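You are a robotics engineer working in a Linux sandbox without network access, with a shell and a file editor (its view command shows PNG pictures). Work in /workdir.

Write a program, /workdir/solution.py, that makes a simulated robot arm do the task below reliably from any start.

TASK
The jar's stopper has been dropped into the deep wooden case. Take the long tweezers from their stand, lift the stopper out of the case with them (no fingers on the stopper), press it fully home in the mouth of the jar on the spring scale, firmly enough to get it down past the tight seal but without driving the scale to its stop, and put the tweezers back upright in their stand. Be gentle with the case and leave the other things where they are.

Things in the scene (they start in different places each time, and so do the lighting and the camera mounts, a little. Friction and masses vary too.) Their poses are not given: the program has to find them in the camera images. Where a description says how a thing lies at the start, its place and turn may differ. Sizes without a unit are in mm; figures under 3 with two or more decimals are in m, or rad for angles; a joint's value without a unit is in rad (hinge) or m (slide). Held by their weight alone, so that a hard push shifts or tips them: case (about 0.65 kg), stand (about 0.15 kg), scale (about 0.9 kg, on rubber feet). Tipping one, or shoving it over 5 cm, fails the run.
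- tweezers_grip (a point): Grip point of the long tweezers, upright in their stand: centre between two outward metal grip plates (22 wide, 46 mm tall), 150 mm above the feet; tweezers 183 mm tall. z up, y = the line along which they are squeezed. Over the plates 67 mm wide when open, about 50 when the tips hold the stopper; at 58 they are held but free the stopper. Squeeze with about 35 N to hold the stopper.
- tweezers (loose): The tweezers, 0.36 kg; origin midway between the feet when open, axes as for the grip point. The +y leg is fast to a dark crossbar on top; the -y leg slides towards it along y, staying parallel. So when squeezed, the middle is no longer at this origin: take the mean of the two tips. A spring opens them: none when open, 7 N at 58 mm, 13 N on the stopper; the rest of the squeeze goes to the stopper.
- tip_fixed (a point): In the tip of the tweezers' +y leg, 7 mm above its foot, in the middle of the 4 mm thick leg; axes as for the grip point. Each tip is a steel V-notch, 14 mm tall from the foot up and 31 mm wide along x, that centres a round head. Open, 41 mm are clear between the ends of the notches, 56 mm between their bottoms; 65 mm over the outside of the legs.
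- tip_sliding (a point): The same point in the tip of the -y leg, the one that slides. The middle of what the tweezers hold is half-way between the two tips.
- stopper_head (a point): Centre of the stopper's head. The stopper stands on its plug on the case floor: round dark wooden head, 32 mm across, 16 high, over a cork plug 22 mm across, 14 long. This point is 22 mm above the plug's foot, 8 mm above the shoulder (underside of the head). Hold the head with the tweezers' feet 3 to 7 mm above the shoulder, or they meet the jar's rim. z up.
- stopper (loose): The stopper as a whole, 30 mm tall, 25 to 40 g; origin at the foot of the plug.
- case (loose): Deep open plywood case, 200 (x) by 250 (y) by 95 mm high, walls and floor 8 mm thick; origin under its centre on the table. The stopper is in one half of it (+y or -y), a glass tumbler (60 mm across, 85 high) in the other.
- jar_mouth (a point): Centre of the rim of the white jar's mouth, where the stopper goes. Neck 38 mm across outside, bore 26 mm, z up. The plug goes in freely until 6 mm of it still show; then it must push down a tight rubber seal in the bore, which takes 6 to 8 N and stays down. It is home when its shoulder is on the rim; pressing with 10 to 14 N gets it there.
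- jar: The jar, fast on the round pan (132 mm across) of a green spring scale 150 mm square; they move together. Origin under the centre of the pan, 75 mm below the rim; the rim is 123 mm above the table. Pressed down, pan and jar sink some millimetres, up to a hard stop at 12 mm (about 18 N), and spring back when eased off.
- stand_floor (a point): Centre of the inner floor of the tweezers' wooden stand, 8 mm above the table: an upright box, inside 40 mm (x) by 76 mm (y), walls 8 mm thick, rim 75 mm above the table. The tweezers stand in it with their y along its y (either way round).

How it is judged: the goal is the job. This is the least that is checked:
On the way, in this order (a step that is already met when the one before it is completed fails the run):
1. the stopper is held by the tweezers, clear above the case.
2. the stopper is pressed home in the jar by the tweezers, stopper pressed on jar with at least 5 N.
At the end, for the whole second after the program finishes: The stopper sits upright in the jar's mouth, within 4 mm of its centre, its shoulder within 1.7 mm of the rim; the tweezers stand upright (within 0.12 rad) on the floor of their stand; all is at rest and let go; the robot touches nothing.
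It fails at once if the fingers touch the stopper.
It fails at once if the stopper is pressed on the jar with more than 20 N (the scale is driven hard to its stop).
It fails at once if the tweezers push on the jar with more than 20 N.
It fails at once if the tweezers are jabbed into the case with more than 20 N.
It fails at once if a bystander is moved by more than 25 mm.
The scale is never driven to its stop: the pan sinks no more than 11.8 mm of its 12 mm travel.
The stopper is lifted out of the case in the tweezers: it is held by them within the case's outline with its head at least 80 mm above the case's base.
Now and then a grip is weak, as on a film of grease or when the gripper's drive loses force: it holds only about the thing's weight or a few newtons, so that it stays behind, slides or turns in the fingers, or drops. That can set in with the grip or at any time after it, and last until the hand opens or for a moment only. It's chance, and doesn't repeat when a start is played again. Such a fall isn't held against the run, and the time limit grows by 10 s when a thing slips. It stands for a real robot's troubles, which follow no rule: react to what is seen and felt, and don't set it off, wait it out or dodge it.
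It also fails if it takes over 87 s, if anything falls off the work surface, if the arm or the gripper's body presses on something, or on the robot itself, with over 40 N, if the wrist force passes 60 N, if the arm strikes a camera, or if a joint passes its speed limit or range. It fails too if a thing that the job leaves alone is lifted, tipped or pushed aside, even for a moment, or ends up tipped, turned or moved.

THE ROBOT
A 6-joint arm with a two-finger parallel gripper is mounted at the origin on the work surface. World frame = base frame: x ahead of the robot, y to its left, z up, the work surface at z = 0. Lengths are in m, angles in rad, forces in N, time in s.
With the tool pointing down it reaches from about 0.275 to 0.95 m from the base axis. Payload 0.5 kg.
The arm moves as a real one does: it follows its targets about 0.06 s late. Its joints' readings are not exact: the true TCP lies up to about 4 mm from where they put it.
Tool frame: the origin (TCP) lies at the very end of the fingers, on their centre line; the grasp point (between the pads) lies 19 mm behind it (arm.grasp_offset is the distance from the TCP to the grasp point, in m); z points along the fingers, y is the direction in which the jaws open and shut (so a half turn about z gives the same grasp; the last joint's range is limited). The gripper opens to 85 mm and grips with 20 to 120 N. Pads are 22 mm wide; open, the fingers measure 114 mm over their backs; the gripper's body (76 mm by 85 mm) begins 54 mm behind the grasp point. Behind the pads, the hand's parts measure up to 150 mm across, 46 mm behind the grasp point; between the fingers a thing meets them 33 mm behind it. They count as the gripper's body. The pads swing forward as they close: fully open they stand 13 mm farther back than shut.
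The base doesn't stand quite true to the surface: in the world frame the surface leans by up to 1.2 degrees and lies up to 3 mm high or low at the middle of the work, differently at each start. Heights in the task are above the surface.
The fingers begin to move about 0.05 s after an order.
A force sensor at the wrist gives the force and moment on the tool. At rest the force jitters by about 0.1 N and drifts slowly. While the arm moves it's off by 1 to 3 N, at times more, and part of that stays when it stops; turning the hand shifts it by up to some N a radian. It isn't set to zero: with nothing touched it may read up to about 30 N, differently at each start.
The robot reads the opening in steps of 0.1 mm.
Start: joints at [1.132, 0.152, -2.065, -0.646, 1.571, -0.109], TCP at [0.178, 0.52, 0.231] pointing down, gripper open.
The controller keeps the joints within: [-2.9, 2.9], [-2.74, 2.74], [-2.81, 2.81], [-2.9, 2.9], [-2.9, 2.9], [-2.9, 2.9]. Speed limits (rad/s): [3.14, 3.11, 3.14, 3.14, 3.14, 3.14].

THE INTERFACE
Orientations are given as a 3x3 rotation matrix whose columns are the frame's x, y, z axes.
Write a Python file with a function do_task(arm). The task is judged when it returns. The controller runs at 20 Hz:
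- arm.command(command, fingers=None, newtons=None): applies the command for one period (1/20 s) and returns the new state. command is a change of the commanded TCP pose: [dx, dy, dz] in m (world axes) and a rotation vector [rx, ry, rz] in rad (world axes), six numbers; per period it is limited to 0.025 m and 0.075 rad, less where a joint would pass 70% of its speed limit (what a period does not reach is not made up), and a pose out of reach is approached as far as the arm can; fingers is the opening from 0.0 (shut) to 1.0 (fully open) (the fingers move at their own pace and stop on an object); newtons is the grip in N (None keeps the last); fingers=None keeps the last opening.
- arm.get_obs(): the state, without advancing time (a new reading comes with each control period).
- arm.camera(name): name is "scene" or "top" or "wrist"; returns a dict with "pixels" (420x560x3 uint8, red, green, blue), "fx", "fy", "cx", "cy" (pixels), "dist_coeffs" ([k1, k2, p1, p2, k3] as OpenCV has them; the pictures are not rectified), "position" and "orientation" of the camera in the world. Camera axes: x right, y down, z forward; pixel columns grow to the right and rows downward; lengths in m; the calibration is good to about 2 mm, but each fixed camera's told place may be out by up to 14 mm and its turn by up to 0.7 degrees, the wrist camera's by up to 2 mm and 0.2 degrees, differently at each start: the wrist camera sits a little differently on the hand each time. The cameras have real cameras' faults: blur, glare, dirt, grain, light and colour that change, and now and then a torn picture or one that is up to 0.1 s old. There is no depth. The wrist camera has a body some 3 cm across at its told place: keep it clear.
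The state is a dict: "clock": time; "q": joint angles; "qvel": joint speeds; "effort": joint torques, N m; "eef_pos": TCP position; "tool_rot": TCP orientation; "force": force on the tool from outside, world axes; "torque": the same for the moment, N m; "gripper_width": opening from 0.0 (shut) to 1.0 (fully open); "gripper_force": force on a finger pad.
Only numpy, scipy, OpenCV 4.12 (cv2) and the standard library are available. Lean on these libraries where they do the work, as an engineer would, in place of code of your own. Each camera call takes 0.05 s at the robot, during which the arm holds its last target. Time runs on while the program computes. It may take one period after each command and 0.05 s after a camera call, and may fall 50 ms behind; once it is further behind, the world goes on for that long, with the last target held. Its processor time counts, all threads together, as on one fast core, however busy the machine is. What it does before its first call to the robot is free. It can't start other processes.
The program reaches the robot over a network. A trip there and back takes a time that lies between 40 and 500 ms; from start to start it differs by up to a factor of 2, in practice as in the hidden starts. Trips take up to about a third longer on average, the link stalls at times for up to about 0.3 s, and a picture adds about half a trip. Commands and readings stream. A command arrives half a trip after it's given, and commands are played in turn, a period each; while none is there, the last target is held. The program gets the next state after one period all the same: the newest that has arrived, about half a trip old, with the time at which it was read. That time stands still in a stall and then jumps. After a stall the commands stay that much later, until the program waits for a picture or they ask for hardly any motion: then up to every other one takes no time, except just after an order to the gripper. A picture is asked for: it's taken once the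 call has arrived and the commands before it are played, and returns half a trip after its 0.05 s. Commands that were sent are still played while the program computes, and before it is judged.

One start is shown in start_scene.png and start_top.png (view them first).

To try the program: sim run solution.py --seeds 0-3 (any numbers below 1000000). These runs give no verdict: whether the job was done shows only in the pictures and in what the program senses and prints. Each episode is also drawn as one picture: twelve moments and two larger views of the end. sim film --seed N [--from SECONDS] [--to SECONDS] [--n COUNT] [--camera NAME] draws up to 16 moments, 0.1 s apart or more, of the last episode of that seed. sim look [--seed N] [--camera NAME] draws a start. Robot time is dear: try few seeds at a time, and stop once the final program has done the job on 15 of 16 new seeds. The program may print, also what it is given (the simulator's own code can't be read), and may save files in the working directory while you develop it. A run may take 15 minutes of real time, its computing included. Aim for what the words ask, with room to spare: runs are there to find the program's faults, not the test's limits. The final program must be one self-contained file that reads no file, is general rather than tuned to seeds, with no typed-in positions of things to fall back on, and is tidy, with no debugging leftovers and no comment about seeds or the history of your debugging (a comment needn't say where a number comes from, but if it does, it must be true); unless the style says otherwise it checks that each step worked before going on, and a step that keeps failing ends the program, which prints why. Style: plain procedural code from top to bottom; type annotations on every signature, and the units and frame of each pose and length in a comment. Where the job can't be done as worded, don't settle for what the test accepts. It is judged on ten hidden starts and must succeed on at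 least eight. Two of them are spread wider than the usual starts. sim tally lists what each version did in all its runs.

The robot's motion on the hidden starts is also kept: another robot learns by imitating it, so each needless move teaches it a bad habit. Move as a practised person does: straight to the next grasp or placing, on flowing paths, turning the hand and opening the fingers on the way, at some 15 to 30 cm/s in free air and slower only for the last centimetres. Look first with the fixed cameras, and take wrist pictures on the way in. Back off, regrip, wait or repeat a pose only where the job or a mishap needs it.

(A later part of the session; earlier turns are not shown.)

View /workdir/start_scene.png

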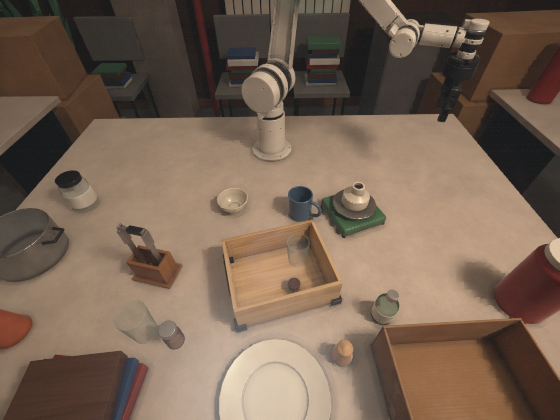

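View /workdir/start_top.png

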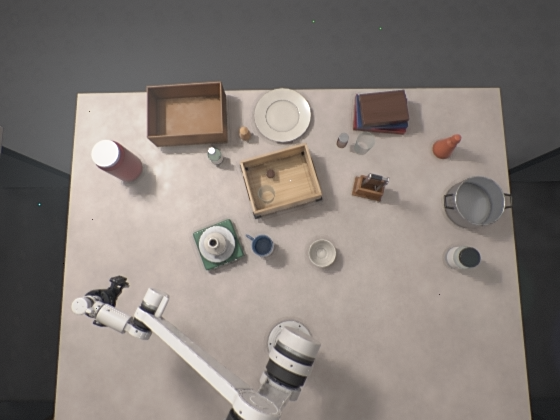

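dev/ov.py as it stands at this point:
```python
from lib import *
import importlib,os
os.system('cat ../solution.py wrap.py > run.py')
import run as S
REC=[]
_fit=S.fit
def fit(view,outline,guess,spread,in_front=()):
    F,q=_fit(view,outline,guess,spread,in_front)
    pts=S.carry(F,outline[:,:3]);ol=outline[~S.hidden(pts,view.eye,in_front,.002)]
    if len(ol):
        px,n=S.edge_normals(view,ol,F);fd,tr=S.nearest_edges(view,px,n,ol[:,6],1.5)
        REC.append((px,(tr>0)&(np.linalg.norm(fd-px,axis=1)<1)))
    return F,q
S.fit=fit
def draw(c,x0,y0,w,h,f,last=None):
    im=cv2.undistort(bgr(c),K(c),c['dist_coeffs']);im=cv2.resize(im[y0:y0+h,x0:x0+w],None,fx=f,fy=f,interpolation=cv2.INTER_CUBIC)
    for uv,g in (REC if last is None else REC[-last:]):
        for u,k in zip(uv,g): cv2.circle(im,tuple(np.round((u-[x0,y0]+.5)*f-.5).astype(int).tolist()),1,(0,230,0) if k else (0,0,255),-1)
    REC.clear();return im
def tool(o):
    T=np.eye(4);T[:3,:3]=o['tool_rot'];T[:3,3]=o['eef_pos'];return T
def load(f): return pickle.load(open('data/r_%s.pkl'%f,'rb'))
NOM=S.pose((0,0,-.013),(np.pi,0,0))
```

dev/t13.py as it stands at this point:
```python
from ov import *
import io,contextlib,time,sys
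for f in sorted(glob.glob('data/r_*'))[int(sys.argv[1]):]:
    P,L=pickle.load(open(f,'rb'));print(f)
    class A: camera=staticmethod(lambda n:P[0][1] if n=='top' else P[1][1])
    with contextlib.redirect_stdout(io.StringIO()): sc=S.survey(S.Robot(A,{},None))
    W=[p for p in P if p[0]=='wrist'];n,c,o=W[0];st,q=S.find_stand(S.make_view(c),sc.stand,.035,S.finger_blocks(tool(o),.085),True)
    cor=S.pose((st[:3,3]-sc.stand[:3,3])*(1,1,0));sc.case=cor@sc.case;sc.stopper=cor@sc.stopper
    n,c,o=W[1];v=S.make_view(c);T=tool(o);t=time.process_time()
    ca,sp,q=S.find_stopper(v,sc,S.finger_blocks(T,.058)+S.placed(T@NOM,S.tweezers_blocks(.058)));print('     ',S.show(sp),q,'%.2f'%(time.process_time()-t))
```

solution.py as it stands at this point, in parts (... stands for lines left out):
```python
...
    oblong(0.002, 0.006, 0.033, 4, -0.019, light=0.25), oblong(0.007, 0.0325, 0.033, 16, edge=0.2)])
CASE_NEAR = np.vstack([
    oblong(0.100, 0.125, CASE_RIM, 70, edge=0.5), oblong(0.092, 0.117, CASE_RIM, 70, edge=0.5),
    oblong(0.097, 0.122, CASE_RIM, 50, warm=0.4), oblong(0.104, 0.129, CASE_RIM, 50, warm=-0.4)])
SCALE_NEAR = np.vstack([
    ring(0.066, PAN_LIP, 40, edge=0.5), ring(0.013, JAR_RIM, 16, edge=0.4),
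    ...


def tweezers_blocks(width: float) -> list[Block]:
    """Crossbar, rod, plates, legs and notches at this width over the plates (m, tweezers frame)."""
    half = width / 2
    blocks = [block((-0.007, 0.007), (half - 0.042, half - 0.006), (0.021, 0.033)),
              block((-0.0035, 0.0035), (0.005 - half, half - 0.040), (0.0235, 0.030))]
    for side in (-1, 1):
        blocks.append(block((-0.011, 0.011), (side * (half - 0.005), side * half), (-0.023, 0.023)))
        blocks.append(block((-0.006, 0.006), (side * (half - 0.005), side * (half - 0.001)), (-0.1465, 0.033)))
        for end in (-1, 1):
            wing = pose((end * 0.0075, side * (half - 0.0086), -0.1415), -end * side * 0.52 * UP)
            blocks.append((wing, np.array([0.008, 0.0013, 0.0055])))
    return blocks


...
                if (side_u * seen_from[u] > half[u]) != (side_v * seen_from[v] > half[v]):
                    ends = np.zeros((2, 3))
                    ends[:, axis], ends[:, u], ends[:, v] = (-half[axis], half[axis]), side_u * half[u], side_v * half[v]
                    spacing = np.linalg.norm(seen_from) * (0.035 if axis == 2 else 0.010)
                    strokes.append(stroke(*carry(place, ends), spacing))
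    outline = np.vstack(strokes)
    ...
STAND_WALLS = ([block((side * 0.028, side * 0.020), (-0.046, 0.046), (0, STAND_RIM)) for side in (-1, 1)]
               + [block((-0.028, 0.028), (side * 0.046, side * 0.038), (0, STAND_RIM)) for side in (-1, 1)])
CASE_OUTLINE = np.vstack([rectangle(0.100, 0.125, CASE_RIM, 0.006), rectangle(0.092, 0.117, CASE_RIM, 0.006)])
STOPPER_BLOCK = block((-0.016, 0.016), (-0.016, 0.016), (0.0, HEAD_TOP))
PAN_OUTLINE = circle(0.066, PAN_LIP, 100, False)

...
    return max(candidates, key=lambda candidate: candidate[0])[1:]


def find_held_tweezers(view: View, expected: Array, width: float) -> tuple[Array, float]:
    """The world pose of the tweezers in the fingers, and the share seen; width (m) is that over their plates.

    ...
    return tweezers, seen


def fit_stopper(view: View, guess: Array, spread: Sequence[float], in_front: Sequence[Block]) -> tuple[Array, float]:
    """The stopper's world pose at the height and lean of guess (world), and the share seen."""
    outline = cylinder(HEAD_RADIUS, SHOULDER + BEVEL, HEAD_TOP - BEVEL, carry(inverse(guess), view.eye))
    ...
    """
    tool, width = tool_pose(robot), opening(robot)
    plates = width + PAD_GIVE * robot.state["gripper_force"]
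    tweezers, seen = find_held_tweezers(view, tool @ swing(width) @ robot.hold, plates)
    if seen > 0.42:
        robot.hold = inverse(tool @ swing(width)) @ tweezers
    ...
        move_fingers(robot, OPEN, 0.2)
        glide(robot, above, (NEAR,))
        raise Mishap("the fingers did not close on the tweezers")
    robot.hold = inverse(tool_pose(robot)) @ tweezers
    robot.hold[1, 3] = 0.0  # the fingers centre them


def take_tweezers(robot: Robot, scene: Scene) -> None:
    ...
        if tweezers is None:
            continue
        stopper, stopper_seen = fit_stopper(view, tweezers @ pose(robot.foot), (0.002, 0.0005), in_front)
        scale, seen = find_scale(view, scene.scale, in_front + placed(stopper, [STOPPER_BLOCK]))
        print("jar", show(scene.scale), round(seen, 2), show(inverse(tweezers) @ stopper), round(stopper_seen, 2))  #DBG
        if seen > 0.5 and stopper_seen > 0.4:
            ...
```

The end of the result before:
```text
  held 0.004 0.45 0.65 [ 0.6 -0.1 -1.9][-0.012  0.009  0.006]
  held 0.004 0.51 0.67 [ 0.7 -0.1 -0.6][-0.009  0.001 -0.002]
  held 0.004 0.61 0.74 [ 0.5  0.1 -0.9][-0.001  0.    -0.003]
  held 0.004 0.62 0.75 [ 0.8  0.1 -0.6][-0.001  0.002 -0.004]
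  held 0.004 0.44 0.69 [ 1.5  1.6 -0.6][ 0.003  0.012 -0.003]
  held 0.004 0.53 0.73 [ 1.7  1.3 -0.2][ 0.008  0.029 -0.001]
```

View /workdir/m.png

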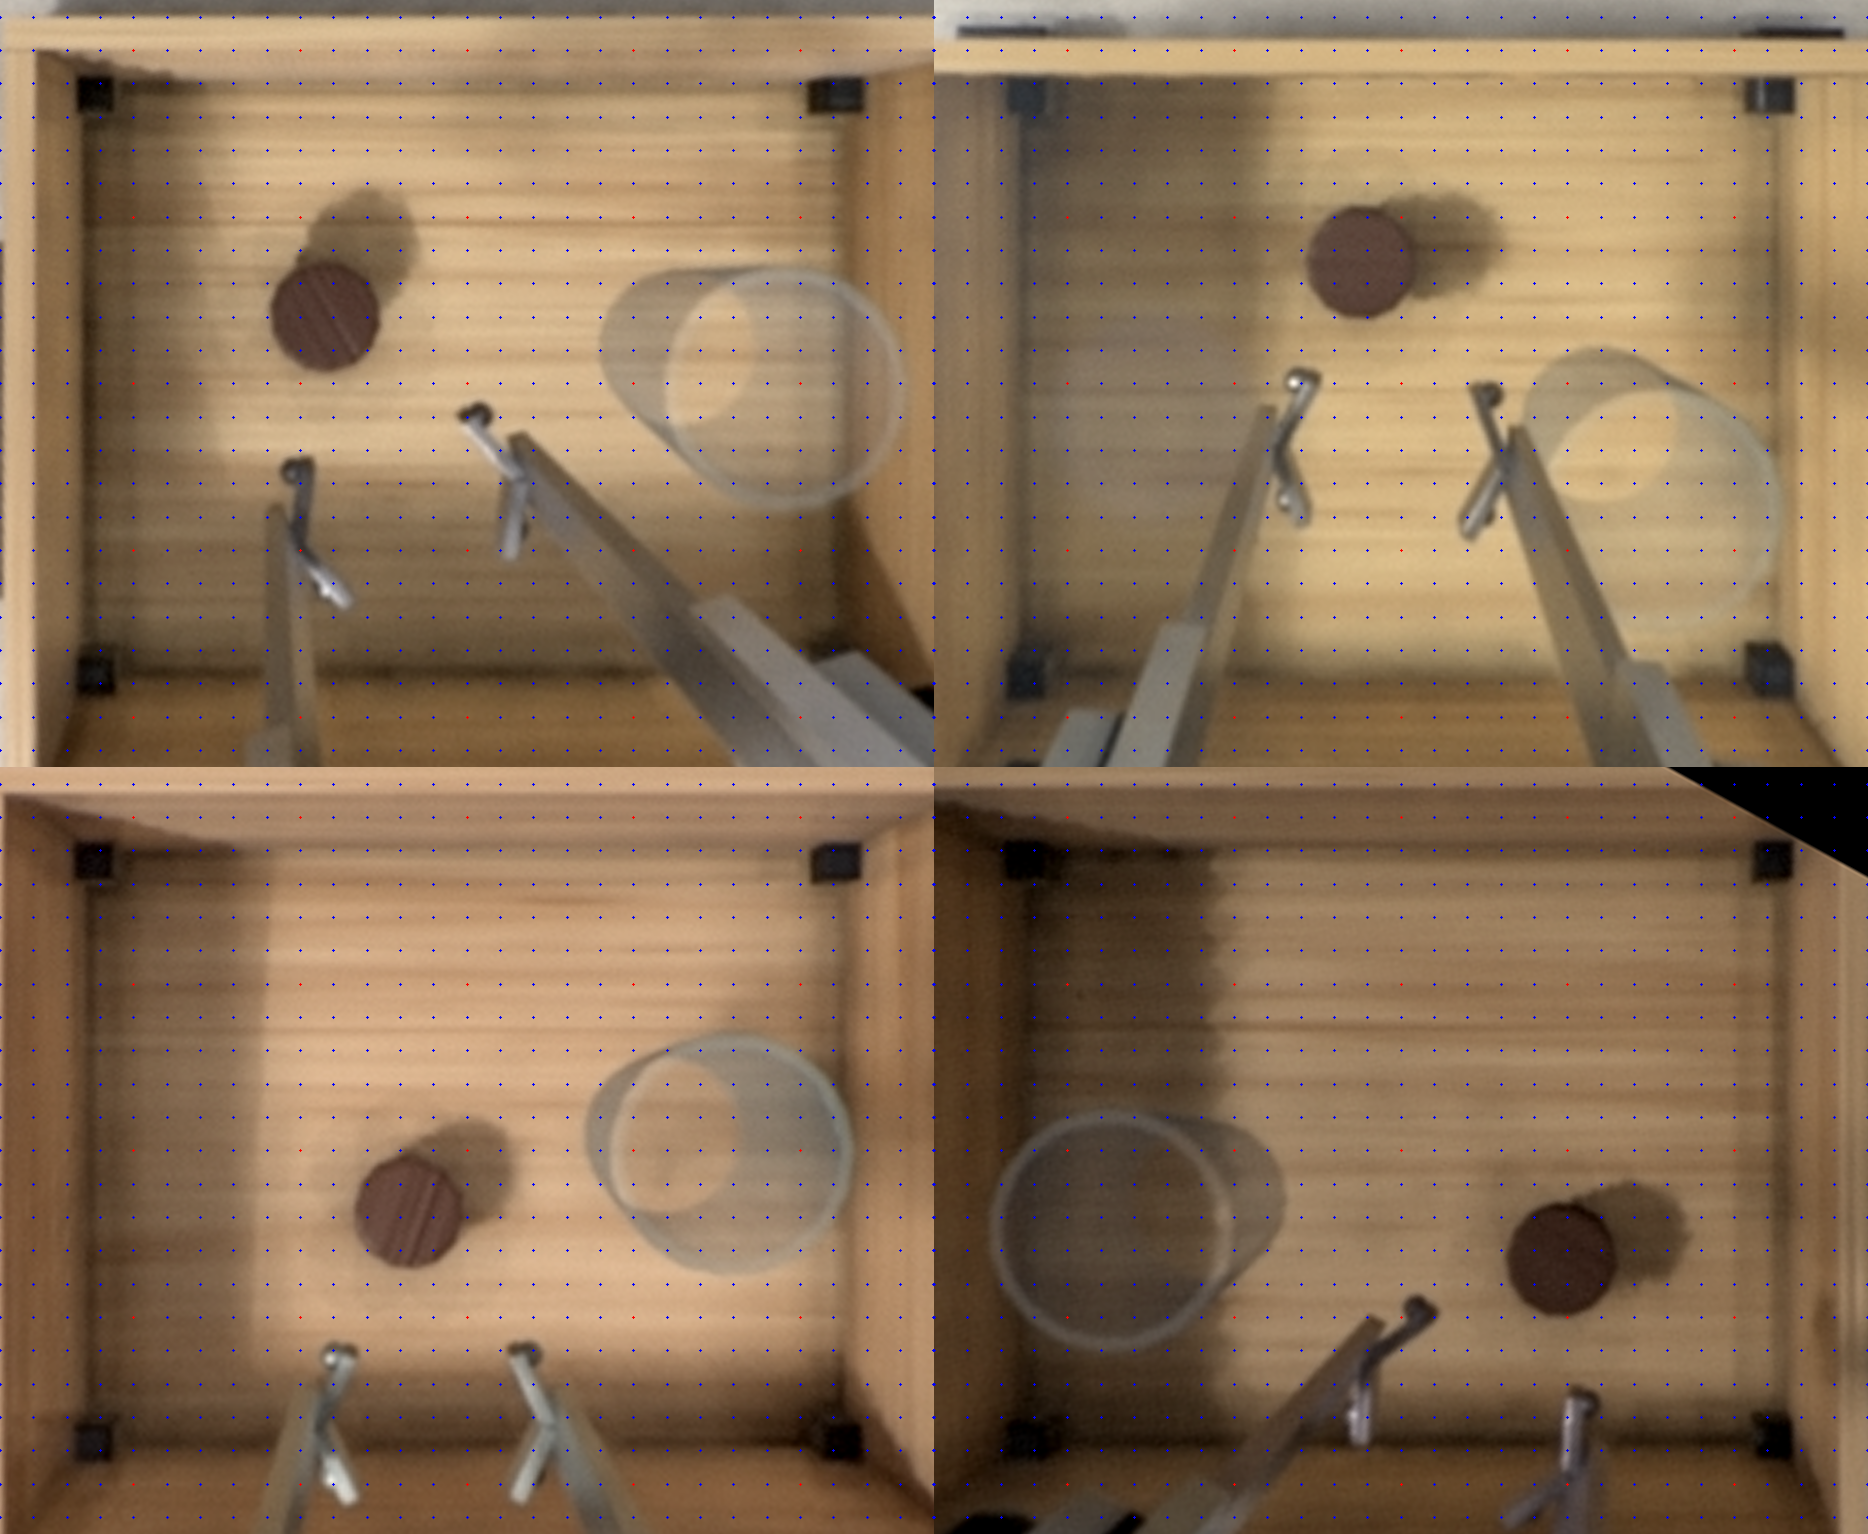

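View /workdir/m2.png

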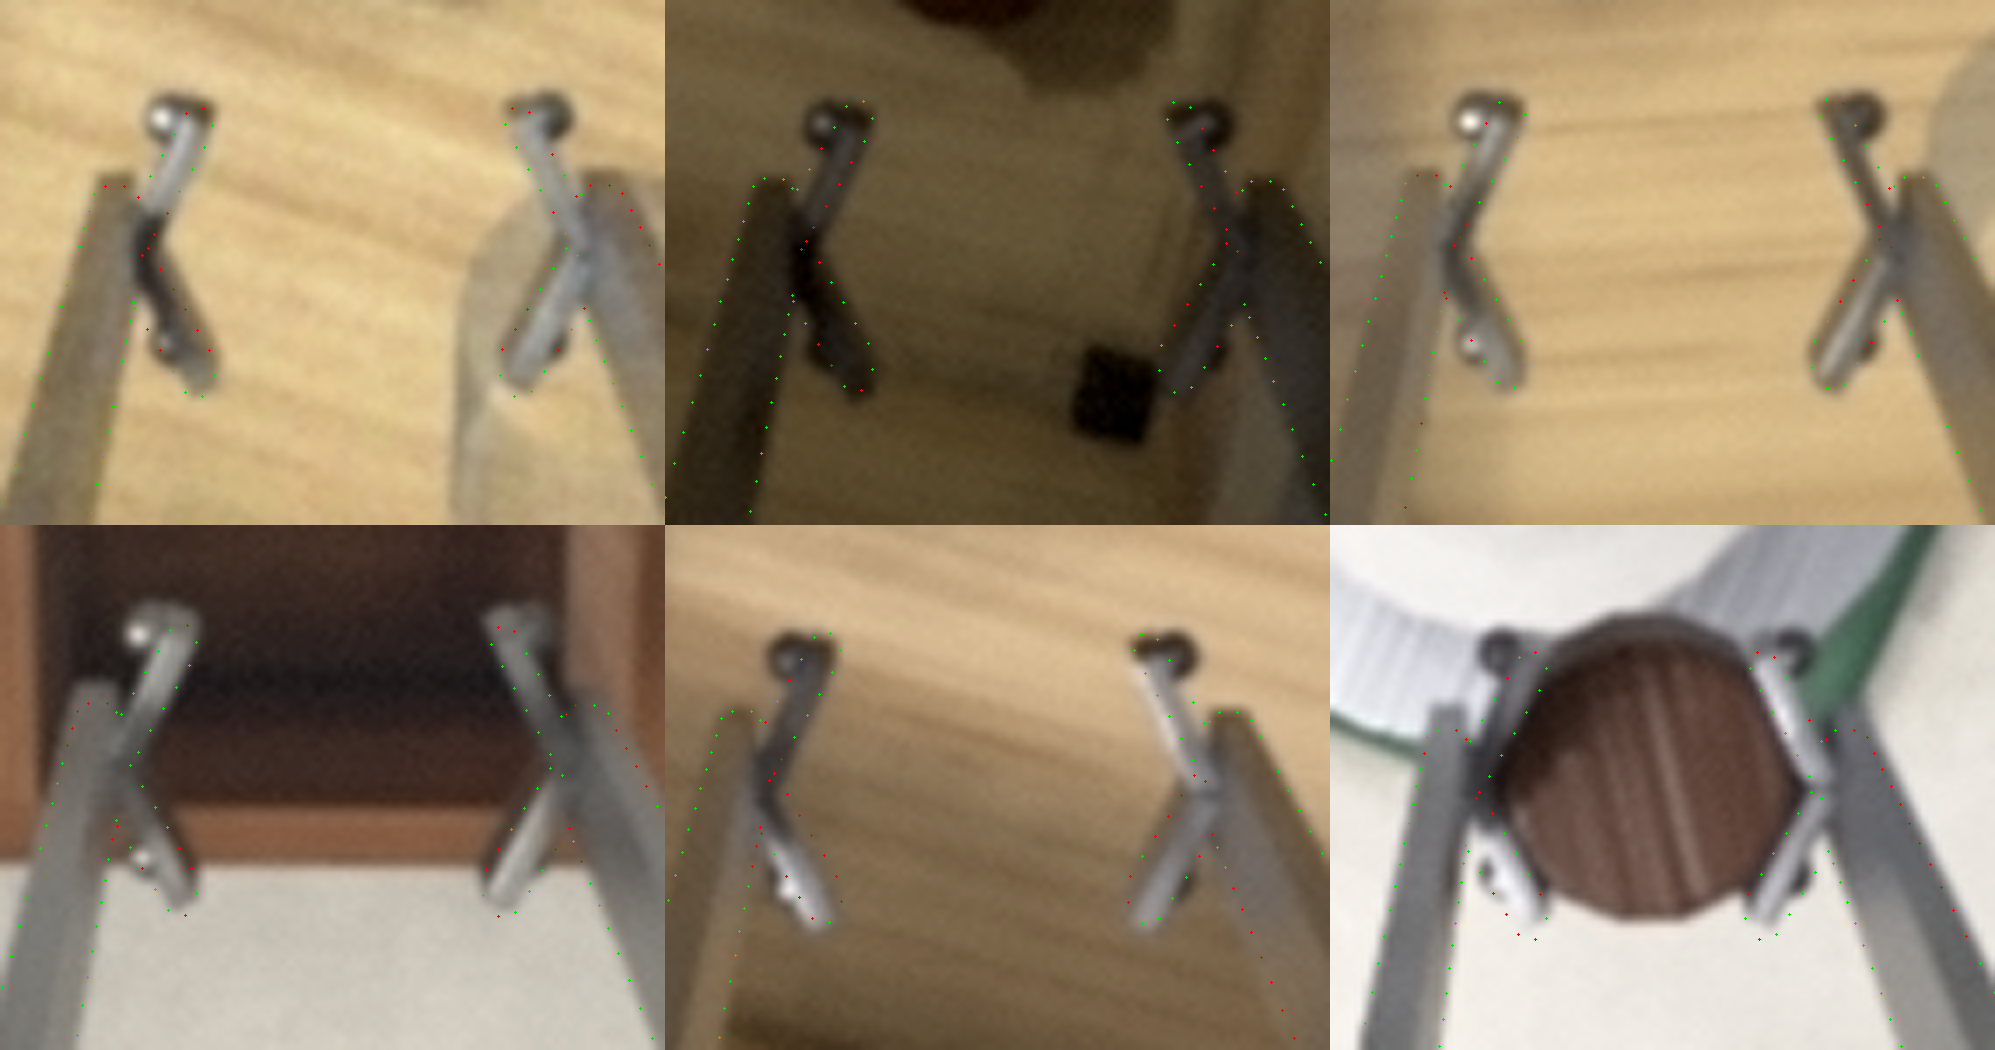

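```bash
cd /workdir; python3 - <<'E'
s=open('solution.py').read()
def rep(a,b):
    global s
    assert s.count(a)==1,(s.count(a),a)
    s=s.replace(a,b)
def between(a,b,new):
    global s
    i=s.index(a);j=s.index(b,i) if b else len(s);s=s[:i]+new+s[j:]
rep("(-0.1465, 0.033)","(-0.149, 0.033)")
between("            wing = pose(","    return blocks",'''            wing = pose((end * 0.00725, side * (half - 0.008), -0.143), -end * side * np.pi / 6 * UP)
            blocks.append((wing, np.array([0.0075, 0.0015, 0.007])))
            blocks.append((pose((end * 0.012, side * (half - 0.008), -0.1475)), np.full(3, 0.0021)))
''')
rep("legs and notches","legs, notches and feet")
rep("(0.035 if axis == 2 else 0.010)","(0.035 if axis == 2 else 0.010 if half.max() > 0.01 and axis == 0 or place[2, 3] > 0 else 0.005)")
between("def find_held_tweezers","def fit_stopper",'''def best_match(view: View, field: Array, outline: Array, frame: Array, shifts: Array) -> tuple[Array, float]:
    """The shift (m, the thing's frame) that best lays an outline at a world pose on an edge field, and its score."""
    normals = edge_normals(view, outline, frame)[1]
    wanted = np.c_[normals[:, 1] ** 2 - normals[:, 0] ** 2, 2 * normals[:, 0] * normals[:, 1]]
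    pixels = project(view, carry(frame, outline[:, :3] + shifts[:, None])).astype(np.float32)
    scores = np.einsum("spc,pc->s", cv2.remap(field, pixels, None, cv2.INTER_LINEAR), wanted) / len(outline)
    return shifts[scores.argmax()], float(scores.max())


def find_held_tweezers(view: View, expected: Array, width: float, foot: Array | None) -> tuple[Array, float]:
    """The world pose of the tweezers in the fingers, and the share seen; width (m) is that over their plates.

    They may have slid or turned between the pads from the expected pose (world). The plates and the crossbar
    tell the slide, the tips the turn. foot (m, tweezers frame) is that of the stopper, if they hold it.
    """
    blocks = tweezers_blocks(width)
    field = cv2.merge(edge_field(view.image))

    def outline_at(frame: Array) -> Array:
        eye = carry(inverse(frame), view.eye)
        outline = silhouettes(blocks, eye)
        return outline if foot is None else outline[~hidden(outline[:, :3], eye, placed(pose(foot), HEAD_BLOCKS), 0.0)]

    outline = outline_at(expected)
    upper, tips = outline[outline[:, 2] > -0.03], outline[outline[:, 2] < -0.125]
    slide, upper_score = best_match(view, field, upper, expected, np.mgrid[0:1, -6:7, -60:25].reshape(3, -1).T * 0.0005)
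    pads = expected @ pose(0.010 * UP)  # the middle of the patch that the pads press on, world
    candidates = []
    for reach in (0.04, 0.50):  # rad
        for pitch in np.arange(-reach, reach + 0.01, 0.04):
            turned = pads @ pose(turn=(0, pitch, 0)) @ inverse(pads) @ expected @ pose(slide)
            shift, score = best_match(view, field, tips, turned, np.mgrid[-6:7, -5:6, 0:1].reshape(3, -1).T * 0.0005)
            candidates.append((score, turned @ pose(turn=np.array([-shift[1], shift[0], 0]) / FEET[2])))
        score, rough = max(candidates, key=lambda candidate: candidate[0])
        if score > 0.3:
            break
    tweezers, seen = fit(view, outline_at(rough), rough, (0.0015, 0.002, 0.0015, 0.01, 0.01, 0.03))
    print("  held", reach, round(upper_score, 2), round(score, 2), round(seen, 2), show(inverse(expected) @ tweezers))  #DBG
    return tweezers, seen


''')
rep("STOPPER_BLOCK = block((-0.016, 0.016), (-0.016, 0.016), (0.0, HEAD_TOP))","HEAD_BLOCKS = [(pose(0.022 * UP, turn * UP), np.array([0.0155, 0.0064, 0.008])) for turn in np.arange(4) * np.pi / 4]")
rep("placed(stopper, [STOPPER_BLOCK])","placed(stopper, HEAD_BLOCKS)")
rep("@ robot.hold, plates)","@ robot.hold, plates, robot.foot)")
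rep("oblong(0.104, 0.129, CASE_RIM, 50, warm=-0.4)])","oblong(0.104, 0.129, CASE_RIM, 50, warm=-0.4),\n    *(np.vstack([oblong(0.005, 0.005, 0.018, 8, edge=0.08), oblong(0.003, 0.003, 0.018, 4, light=-0.12),\n                 oblong(0.008, 0.008, 0.018, 8, light=0.12)]) + np.r_[x, y, np.zeros(6)]\n      for x in (-0.087, 0.087) for y in (-0.112, 0.112))])  # the dark blocks in its corners")
rep('''    robot.hold = inverse(tool_pose(robot)) @ tweezers
    robot.hold[1, 3] = 0.0  # the fingers centre them
''','''    seen = inverse(tool_pose(robot)) @ tweezers  # the fingers centre and square them, but leave their pitch
    half_turn = pose(turn=np.pi * UP if seen[0, 0] < 0 else (0, 0, 0))
    robot.hold = pose(seen[:3, 3] * (1, 0, 1), (0, -np.arcsin(seen[0, 2]), 0)) @ pose(turn=(np.pi, 0, 0)) @ half_turn
''')
open('solution.py','w').write(s)
E
cd dev; cat > t16.py <<'E'
from ov import *
import io,contextlib,time,sys
ims=[]
for f in sorted(glob.glob('data/r_*'))[2:]:
    P,L=pickle.load(open(f,'rb'));W=[p for p in P if p[0]=='wrist'];out=f[-10:-4]
    for n,c,o in [p for p in W if p[2]['gripper_width']<.9][:3]:
        t=time.process_time();v=S.make_view(c);T=tool(o);w=o['gripper_width']*.085;foot=np.array([0,0,-.1685]) if w<.052 else None
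        E=T@S.swing(w)@NOM@S.pose(turn=(0,.01,0))
        with contextlib.redirect_stdout(io.StringIO()) as b: tw,q=S.find_held_tweezers(v,E,w+3.3e-5*o['gripper_force'],foot)
        r=S.inverse(T@S.swing(w)@NOM)@tw;out+=' | '+' '.join(b.getvalue().split()[1:5])+' %s'%np.round((S.carry(r,S.FEET)-S.FEET)*1e3,1)
        if f[-10:-4] in('117612','015505','819726'): ims.append(draw(c,245,165,95,75,7,1))
        if foot is not None:
            sp,q=S.fit_stopper(v,tw@S.pose(foot),(.002,.0005),S.placed(tw,S.tweezers_blocks(w+.001)));out+=' st %.1f %.2f'%(S.carry(S.inverse(tw),sp[:3,3])[0]*1e3,q)
    print(out,'%.2f'%(time.process_time()-t))
cv2.imwrite('../m.png',tile(ims,3))
E
python3 t16.py; sed -i 's/ca,sp,q=S.find_stopper(\(.*\));print(.*/S.find_stopper(\1)/' t13.py; python3 t13.py 2 | grep -v stopper | paste - -
```

View /workdir/m.png

```text
410928 | 0.04 0.52 0.36 0.67 [-3.6  1.4 -0.7] | 0.04 0.54 0.33 0.63 [-3.9  1.5 -0.8] st 1.1 0.95 | 0.5 0.57 0.27 0.63 [-2.4  1.6 -0.6] 0.14
411661 | 0.04 0.65 0.31 0.79 [-1.9  0.3 -1.5] | 0.5 0.64 0.27 0.69 [-1.6  0.1 -1.9] st 0.7 0.95 | 0.5 0.64 0.28 0.73 [-2.9  0.  -1. ] 0.15
411771 | 0.04 0.57 0.41 0.73 [-1.  0. -1.] | 0.5 0.61 0.28 0.62 [ 0.4  0.2 -1.4] st -0.0 0.89 | 0.5 0.63 0.27 0.67 [-1.7 -0.2 -0.5] 0.14
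412887 | 0.04 0.61 0.3 0.69 [ 2.8  0.3 -1.2] | 0.04 0.61 0.32 0.64 [ 2.5  0.2 -1.5] st 1.8 0.58 | 0.04 0.6 0.32 0.67 [ 2.7  0.3 -1.1] st 1.8 0.58 0.10
437815 | 0.04 0.56 0.34 0.72 [-2.   0.3 -2.9] | 0.5 0.49 0.3 0.62 [-2.8  0.9 -1.1] st 2.3 1.00 | 0.5 0.59 0.28 0.66 [-3.3  0.1 -2.1] 0.13
446606 | 0.5 0.52 0.24 0.6 [-1.8 -1.3 -2.6] | 0.5 0.56 0.28 0.63 [-3.8 -1.3 -2.6] st 1.6 0.95 | 0.04 0.55 0.31 0.65 [-4.9 -1.4 -2.6] 0.09
601984 | 0.04 0.58 0.31 0.65 [-3.6 -0.6 -0. ] | 0.5 0.55 0.26 0.69 [-4.5 -0.7 -0. ] st 1.5 0.95 | 0.5 0.62 0.29 0.7 [-4.9 -0.9  0.4] 0.14
603862 | 0.04 0.48 0.31 0.6 [-3.7  0.3 -0.3] | 0.5 0.53 0.3 0.58 [-3.2  0.  -0.3] st 0.3 0.95 | 0.04 0.54 0.31 0.58 [-3.1  0.4 -0.7] 0.08
604677 | 0.04 0.52 0.37 0.62 [-2.9  0.2  0.5] | 0.5 0.6 0.3 0.62 [-2.   0.3 -0.1] st 0.2 0.95 | 0.5 0.55 0.3 0.66 [-1.2  1.   0.2] 0.15
616946 | 0.04 0.29 0.3 0.54 [ 3.   1.5 -0.2] | 0.5 0.36 0.27 0.59 [ 1.3  1.3 -2.6] st -0.6 0.71 | 0.5 0.31 0.28 0.6 [0.5 1.3 0.2] 0.13
819726 | 0.04 0.48 0.34 0.69 [-2.   2.2 -0.6] | 0.5 0.53 0.27 0.61 [-2.2  2.5 -0.6] st 0.0 0.90 | 0.5 0.53 0.27 0.71 [-3.9  2.5 -0.4] 0.16
820164 | 0.04 0.6 0.38 0.68 [ 1.3 -0.8 -0.9] | 0.5 0.58 0.28 0.66 [-0.7 -1.3 -1.2] st 1.3 0.95 | 0.04 0.64 0.3 0.66 [-0.8 -1.2 -0.1] 0.10
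820761 | 0.04 0.57 0.35 0.68 [ 1.4 -0.1 -1.3] | 0.5 0.59 0.28 0.64 [ 0.5 -0.2  0. ] st 0.9 0.95 | 0.04 0.61 0.36 0.67 [ 0.5  0.5 -1.3] 0.07
821995 | 0.04 0.55 0.34 0.67 [-2.1 -0.7 -0.8] | 0.04 0.54 0.31 0.61 [-3.1 -1.5 -1.3] st 0.3 0.95 | 0.5 0.56 0.27 0.72 [-4.8 -1.4 -0.6] 0.14
848585 | 0.04 0.55 0.32 0.72 [-0.6  4.2 -2.5] | 0.04 0.6 0.31 0.68 [-1.7  4.2 -1.3] st 3.3 0.94 | 0.5 0.6 0.29 0.66 [-1.4  4.  -1.9] st 3.3 0.67 0.13
849433 | 0.04 0.61 0.34 0.73 [ 0.5 -1.  -0.6] | 0.5 0.59 0.24 0.62 [-1.1 -1.1 -1.5] st 0.5 0.89 | 0.04 0.6 0.37 0.7 [-0.2 -0.6 -0.8] 0.10
853942 | 0.04 0.49 0.35 0.7 [-2.  -0.  -1.1] | 0.04 0.53 0.3 0.67 [-3.7 -0.9 -0.8] st 1.4 0.95 | 0.04 0.56 0.3 0.65 [-3.9 -0.3 -0.3] 0.10
856382 | 0.04 0.68 0.35 0.73 [-0.8  1.3 -2.3] | 0.5 0.56 0.3 0.67 [-2.2  1.2 -1.6] st 1.0 0.95 | 0.5 0.63 0.3 0.67 [-2.7  1.1 -1.7] 0.14
014356 | 0.04 0.53 0.31 0.62 [-0.8 -2.  -2.8] | 0.5 0.57 0.27 0.67 [-1.3 -1.9 -4.8] st -0.2 0.95 | 0.04 0.51 0.33 0.58 [-3.2 -1.8 -3.1] 0.09
015225 | 0.5 0.49 0.25 0.63 [ 3.4 -0.1 -1. ] | 0.5 0.58 0.29 0.62 [ 2.5  0.5 -0.4] st 0.3 0.95 | 0.04 0.53 0.35 0.61 [ 2.9  0.1 -1.5] 0.10
015505 | 0.04 0.54 0.37 0.64 [-1.2 -1.7 -0.6] | 0.5 0.49 0.23 0.63 [-2.7 -1.2 -0.3] st 0.5 0.90 | 0.04 0.58 0.33 0.59 [-2.4 -1.7 -0.5] 0.09
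019228 | 0.5 0.63 0.28 0.67 [ 0.   1.9 -0.3] | 0.5 0.59 0.3 0.69 [-0.   1.9 -1.2] st 0.8 0.95 | 0.04 0.66 0.37 0.73 [-0.6  1.8 -0.5] 0.09
036692 | 0.04 0.51 0.4 0.72 [ 1.3 -1.7 -1. ] | 0.5 0.58 0.23 0.63 [ 0.7 -1.9 -2.1] st -0.0 0.21 | 0.5 0.58 0.23 0.65 [ 0.8 -1.9 -2.1] st -0.0 0.21 0.14
045134 | 0.04 0.54 0.41 0.67 [-2.1 -0.3 -1.2] | 0.04 0.55 0.33 0.56 [-3.7 -0.5 -1.8] st 1.1 0.89 | 0.04 0.58 0.34 0.59 [-2.6  0.4 -1.4] 0.08
051588 | 0.5 0.56 0.29 0.73 [-0.9  2.4 -0.1] | 0.04 0.62 0.32 0.66 [-0.1  2.7  0. ] st 1.7 1.00 | 0.5 0.57 0.26 0.66 [-1.3  2.6  0.3] 0.14
062309 | 0.04 0.51 0.36 0.7 [-2.2  1.   0.2] | 0.04 0.54 0.3 0.62 [-3.3  0.9 -0.2] st 0.7 0.90 | 0.5 0.54 0.23 0.66 [-2.7  1.2  0.3] 0.13
065338 | 0.5 0.58 0.24 0.61 [ 0.4  0.3 -0.1] | 0.04 0.59 0.32 0.61 [ 0.2 -0.1 -1.9] st -0.4 0.95 | 0.5 0.58 0.28 0.63 [-0.3  0.4 -0.4] 0.11
079448 | 0.04 0.47 0.35 0.59 [ 1.2  0.4 -0.7] | 0.04 0.44 0.33 0.6 [ 0.2  0.3 -1.7] st 0.2 0.84 | 0.04 0.55 0.37 0.65 [ 0.4  1.2 -1.1] 0.10
086053 | 0.04 0.45 0.3 0.67 [ 1.2 -0.3 -1.1] | 0.04 0.55 0.3 0.62 [-0.6 -0.3 -1.4] st 1.1 0.95 | 0.5 0.54 0.22 0.63 [ 1.3 -0.7 -0.6] 0.15
117612 | 0.04 0.5 0.33 0.61 [-1.2 -2.3 -2.7] | 0.04 0.54 0.33 0.68 [ 1.2 -0.6 -1.6] | 0.04 0.53 0.34 0.65 [ 1.3 -0.3 -1.4] 0.12
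data/r_219410928.pkl	  case 0.37 0.97 [515.6 -82.5   0.5][-0.007  0.012  0.125]
data/r_219411661.pkl	  case 0.11 0.61 [492.7 -32.7   3.2][ 0.003  0.001 -0.027]
data/r_219411771.pkl	  case 0.4 0.94 [475.7 -94.7  -1.6][ 0.    -0.005 -0.28 ]
data/r_219412887.pkl	  case 0.44 0.96 [471.4 -99.2  -1.5][-0.    -0.012  0.078]
data/r_219437815.pkl	  case 0.49 0.99 [527.4  80.3   0.3][0.01  0.    0.148]
data/r_219446606.pkl	  case 0.32 0.99 [562.1 113.8   1.7][-0.003  0.003 -0.06 ]
data/r_219601984.pkl	  case 0.42 0.9 [475.3 -96.5   2.1][-0.011  0.007  0.202]
data/r_219603862.pkl	  case 0.34 0.98 [514.   68.    4.5][ 0.     0.007 -0.227]
data/r_219604677.pkl	  case 0.3 0.91 [461.5  64.2   1.1][-0.006  0.003  0.185]
data/r_219616946.pkl	  case 0.24 0.95 [493.3 105.4   4.3][-0.001 -0.003 -0.068]
data/r_219819726.pkl	  case 0.29 0.96 [586.3  33.6   0.5][ 0.004  0.008 -0.011]
data/r_219820164.pkl	  case 0.24 0.82 [ 501.7 -101.2   -0.8][-0.011 -0.008 -0.687]
data/r_219820761.pkl	  case 0.26 0.91 [601.5  62.6   5.2][-0.007 -0.017 -0.167]
data/r_219821995.pkl	  case 0.52 0.98 [577.8 -94.2   0.9][-0.006  0.007 -0.385]
data/r_219848585.pkl	  case 0.27 0.97 [571.4 -46.9  -1.3][ 0.002  0.002 -0.542]
data/r_219849433.pkl	  case 0.35 0.85 [546.2 -21.1   2. ][-0.005 -0.004  0.232]
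data/r_219853942.pkl	  case 0.32 0.93 [500.7 -17.5   5.2][-0.01  0.   -0.  ]
data/r_219856382.pkl	  case 0.25 0.89 [ 592.8 -143.8    1.9][ 0.006 -0.002 -0.472]
data/r_220014356.pkl	  case 0.12 0.87 [484.3   2.    3.4][-0.011 -0.012 -0.086]
data/r_220015225.pkl	  case 0.31 0.88 [616.1  51.9   7.6][-0.003 -0.016 -0.089]
data/r_220015505.pkl	  case 0.18 0.89 [470.4 -90.4   3.3][-0.012  0.008 -0.53 ]
data/r_220019228.pkl	  case 0.39 0.96 [455.9  57.7   0.7][-0.    -0.009  0.207]
data/r_220036692.pkl	  case 0.08 0.87 [544.5 -52.5   7.1][-0.015 -0.006 -0.389]
data/r_220045134.pkl	  case 0.35 0.92 [542.3  -0.5  -1.3][-0.003  0.002  0.202]
data/r_220051588.pkl	  case 0.15 0.74 [601.1 -69.    0.9][ 0.004 -0.01   0.142]
data/r_220062309.pkl	  case 0.22 0.92 [449.9 -61.6   2. ][-0.003  0.003 -0.26 ]
data/r_220065338.pkl	  case 0.44 0.94 [596.5 -18.8  -0.4][-0.005 -0.001 -0.084]
data/r_220079448.pkl	  case 0.32 0.94 [519.2  36.4   3.7][-0.001 -0.011  0.165]
data/r_220086053.pkl	  case 0.33 0.91 [593.2  99.6   5.5][ 0.001 -0.012  0.029]
data/r_220117612.pkl	  case 0.31 0.95 [495.7  -2.4   3.9][-0.008 -0.012 -0.423]
```

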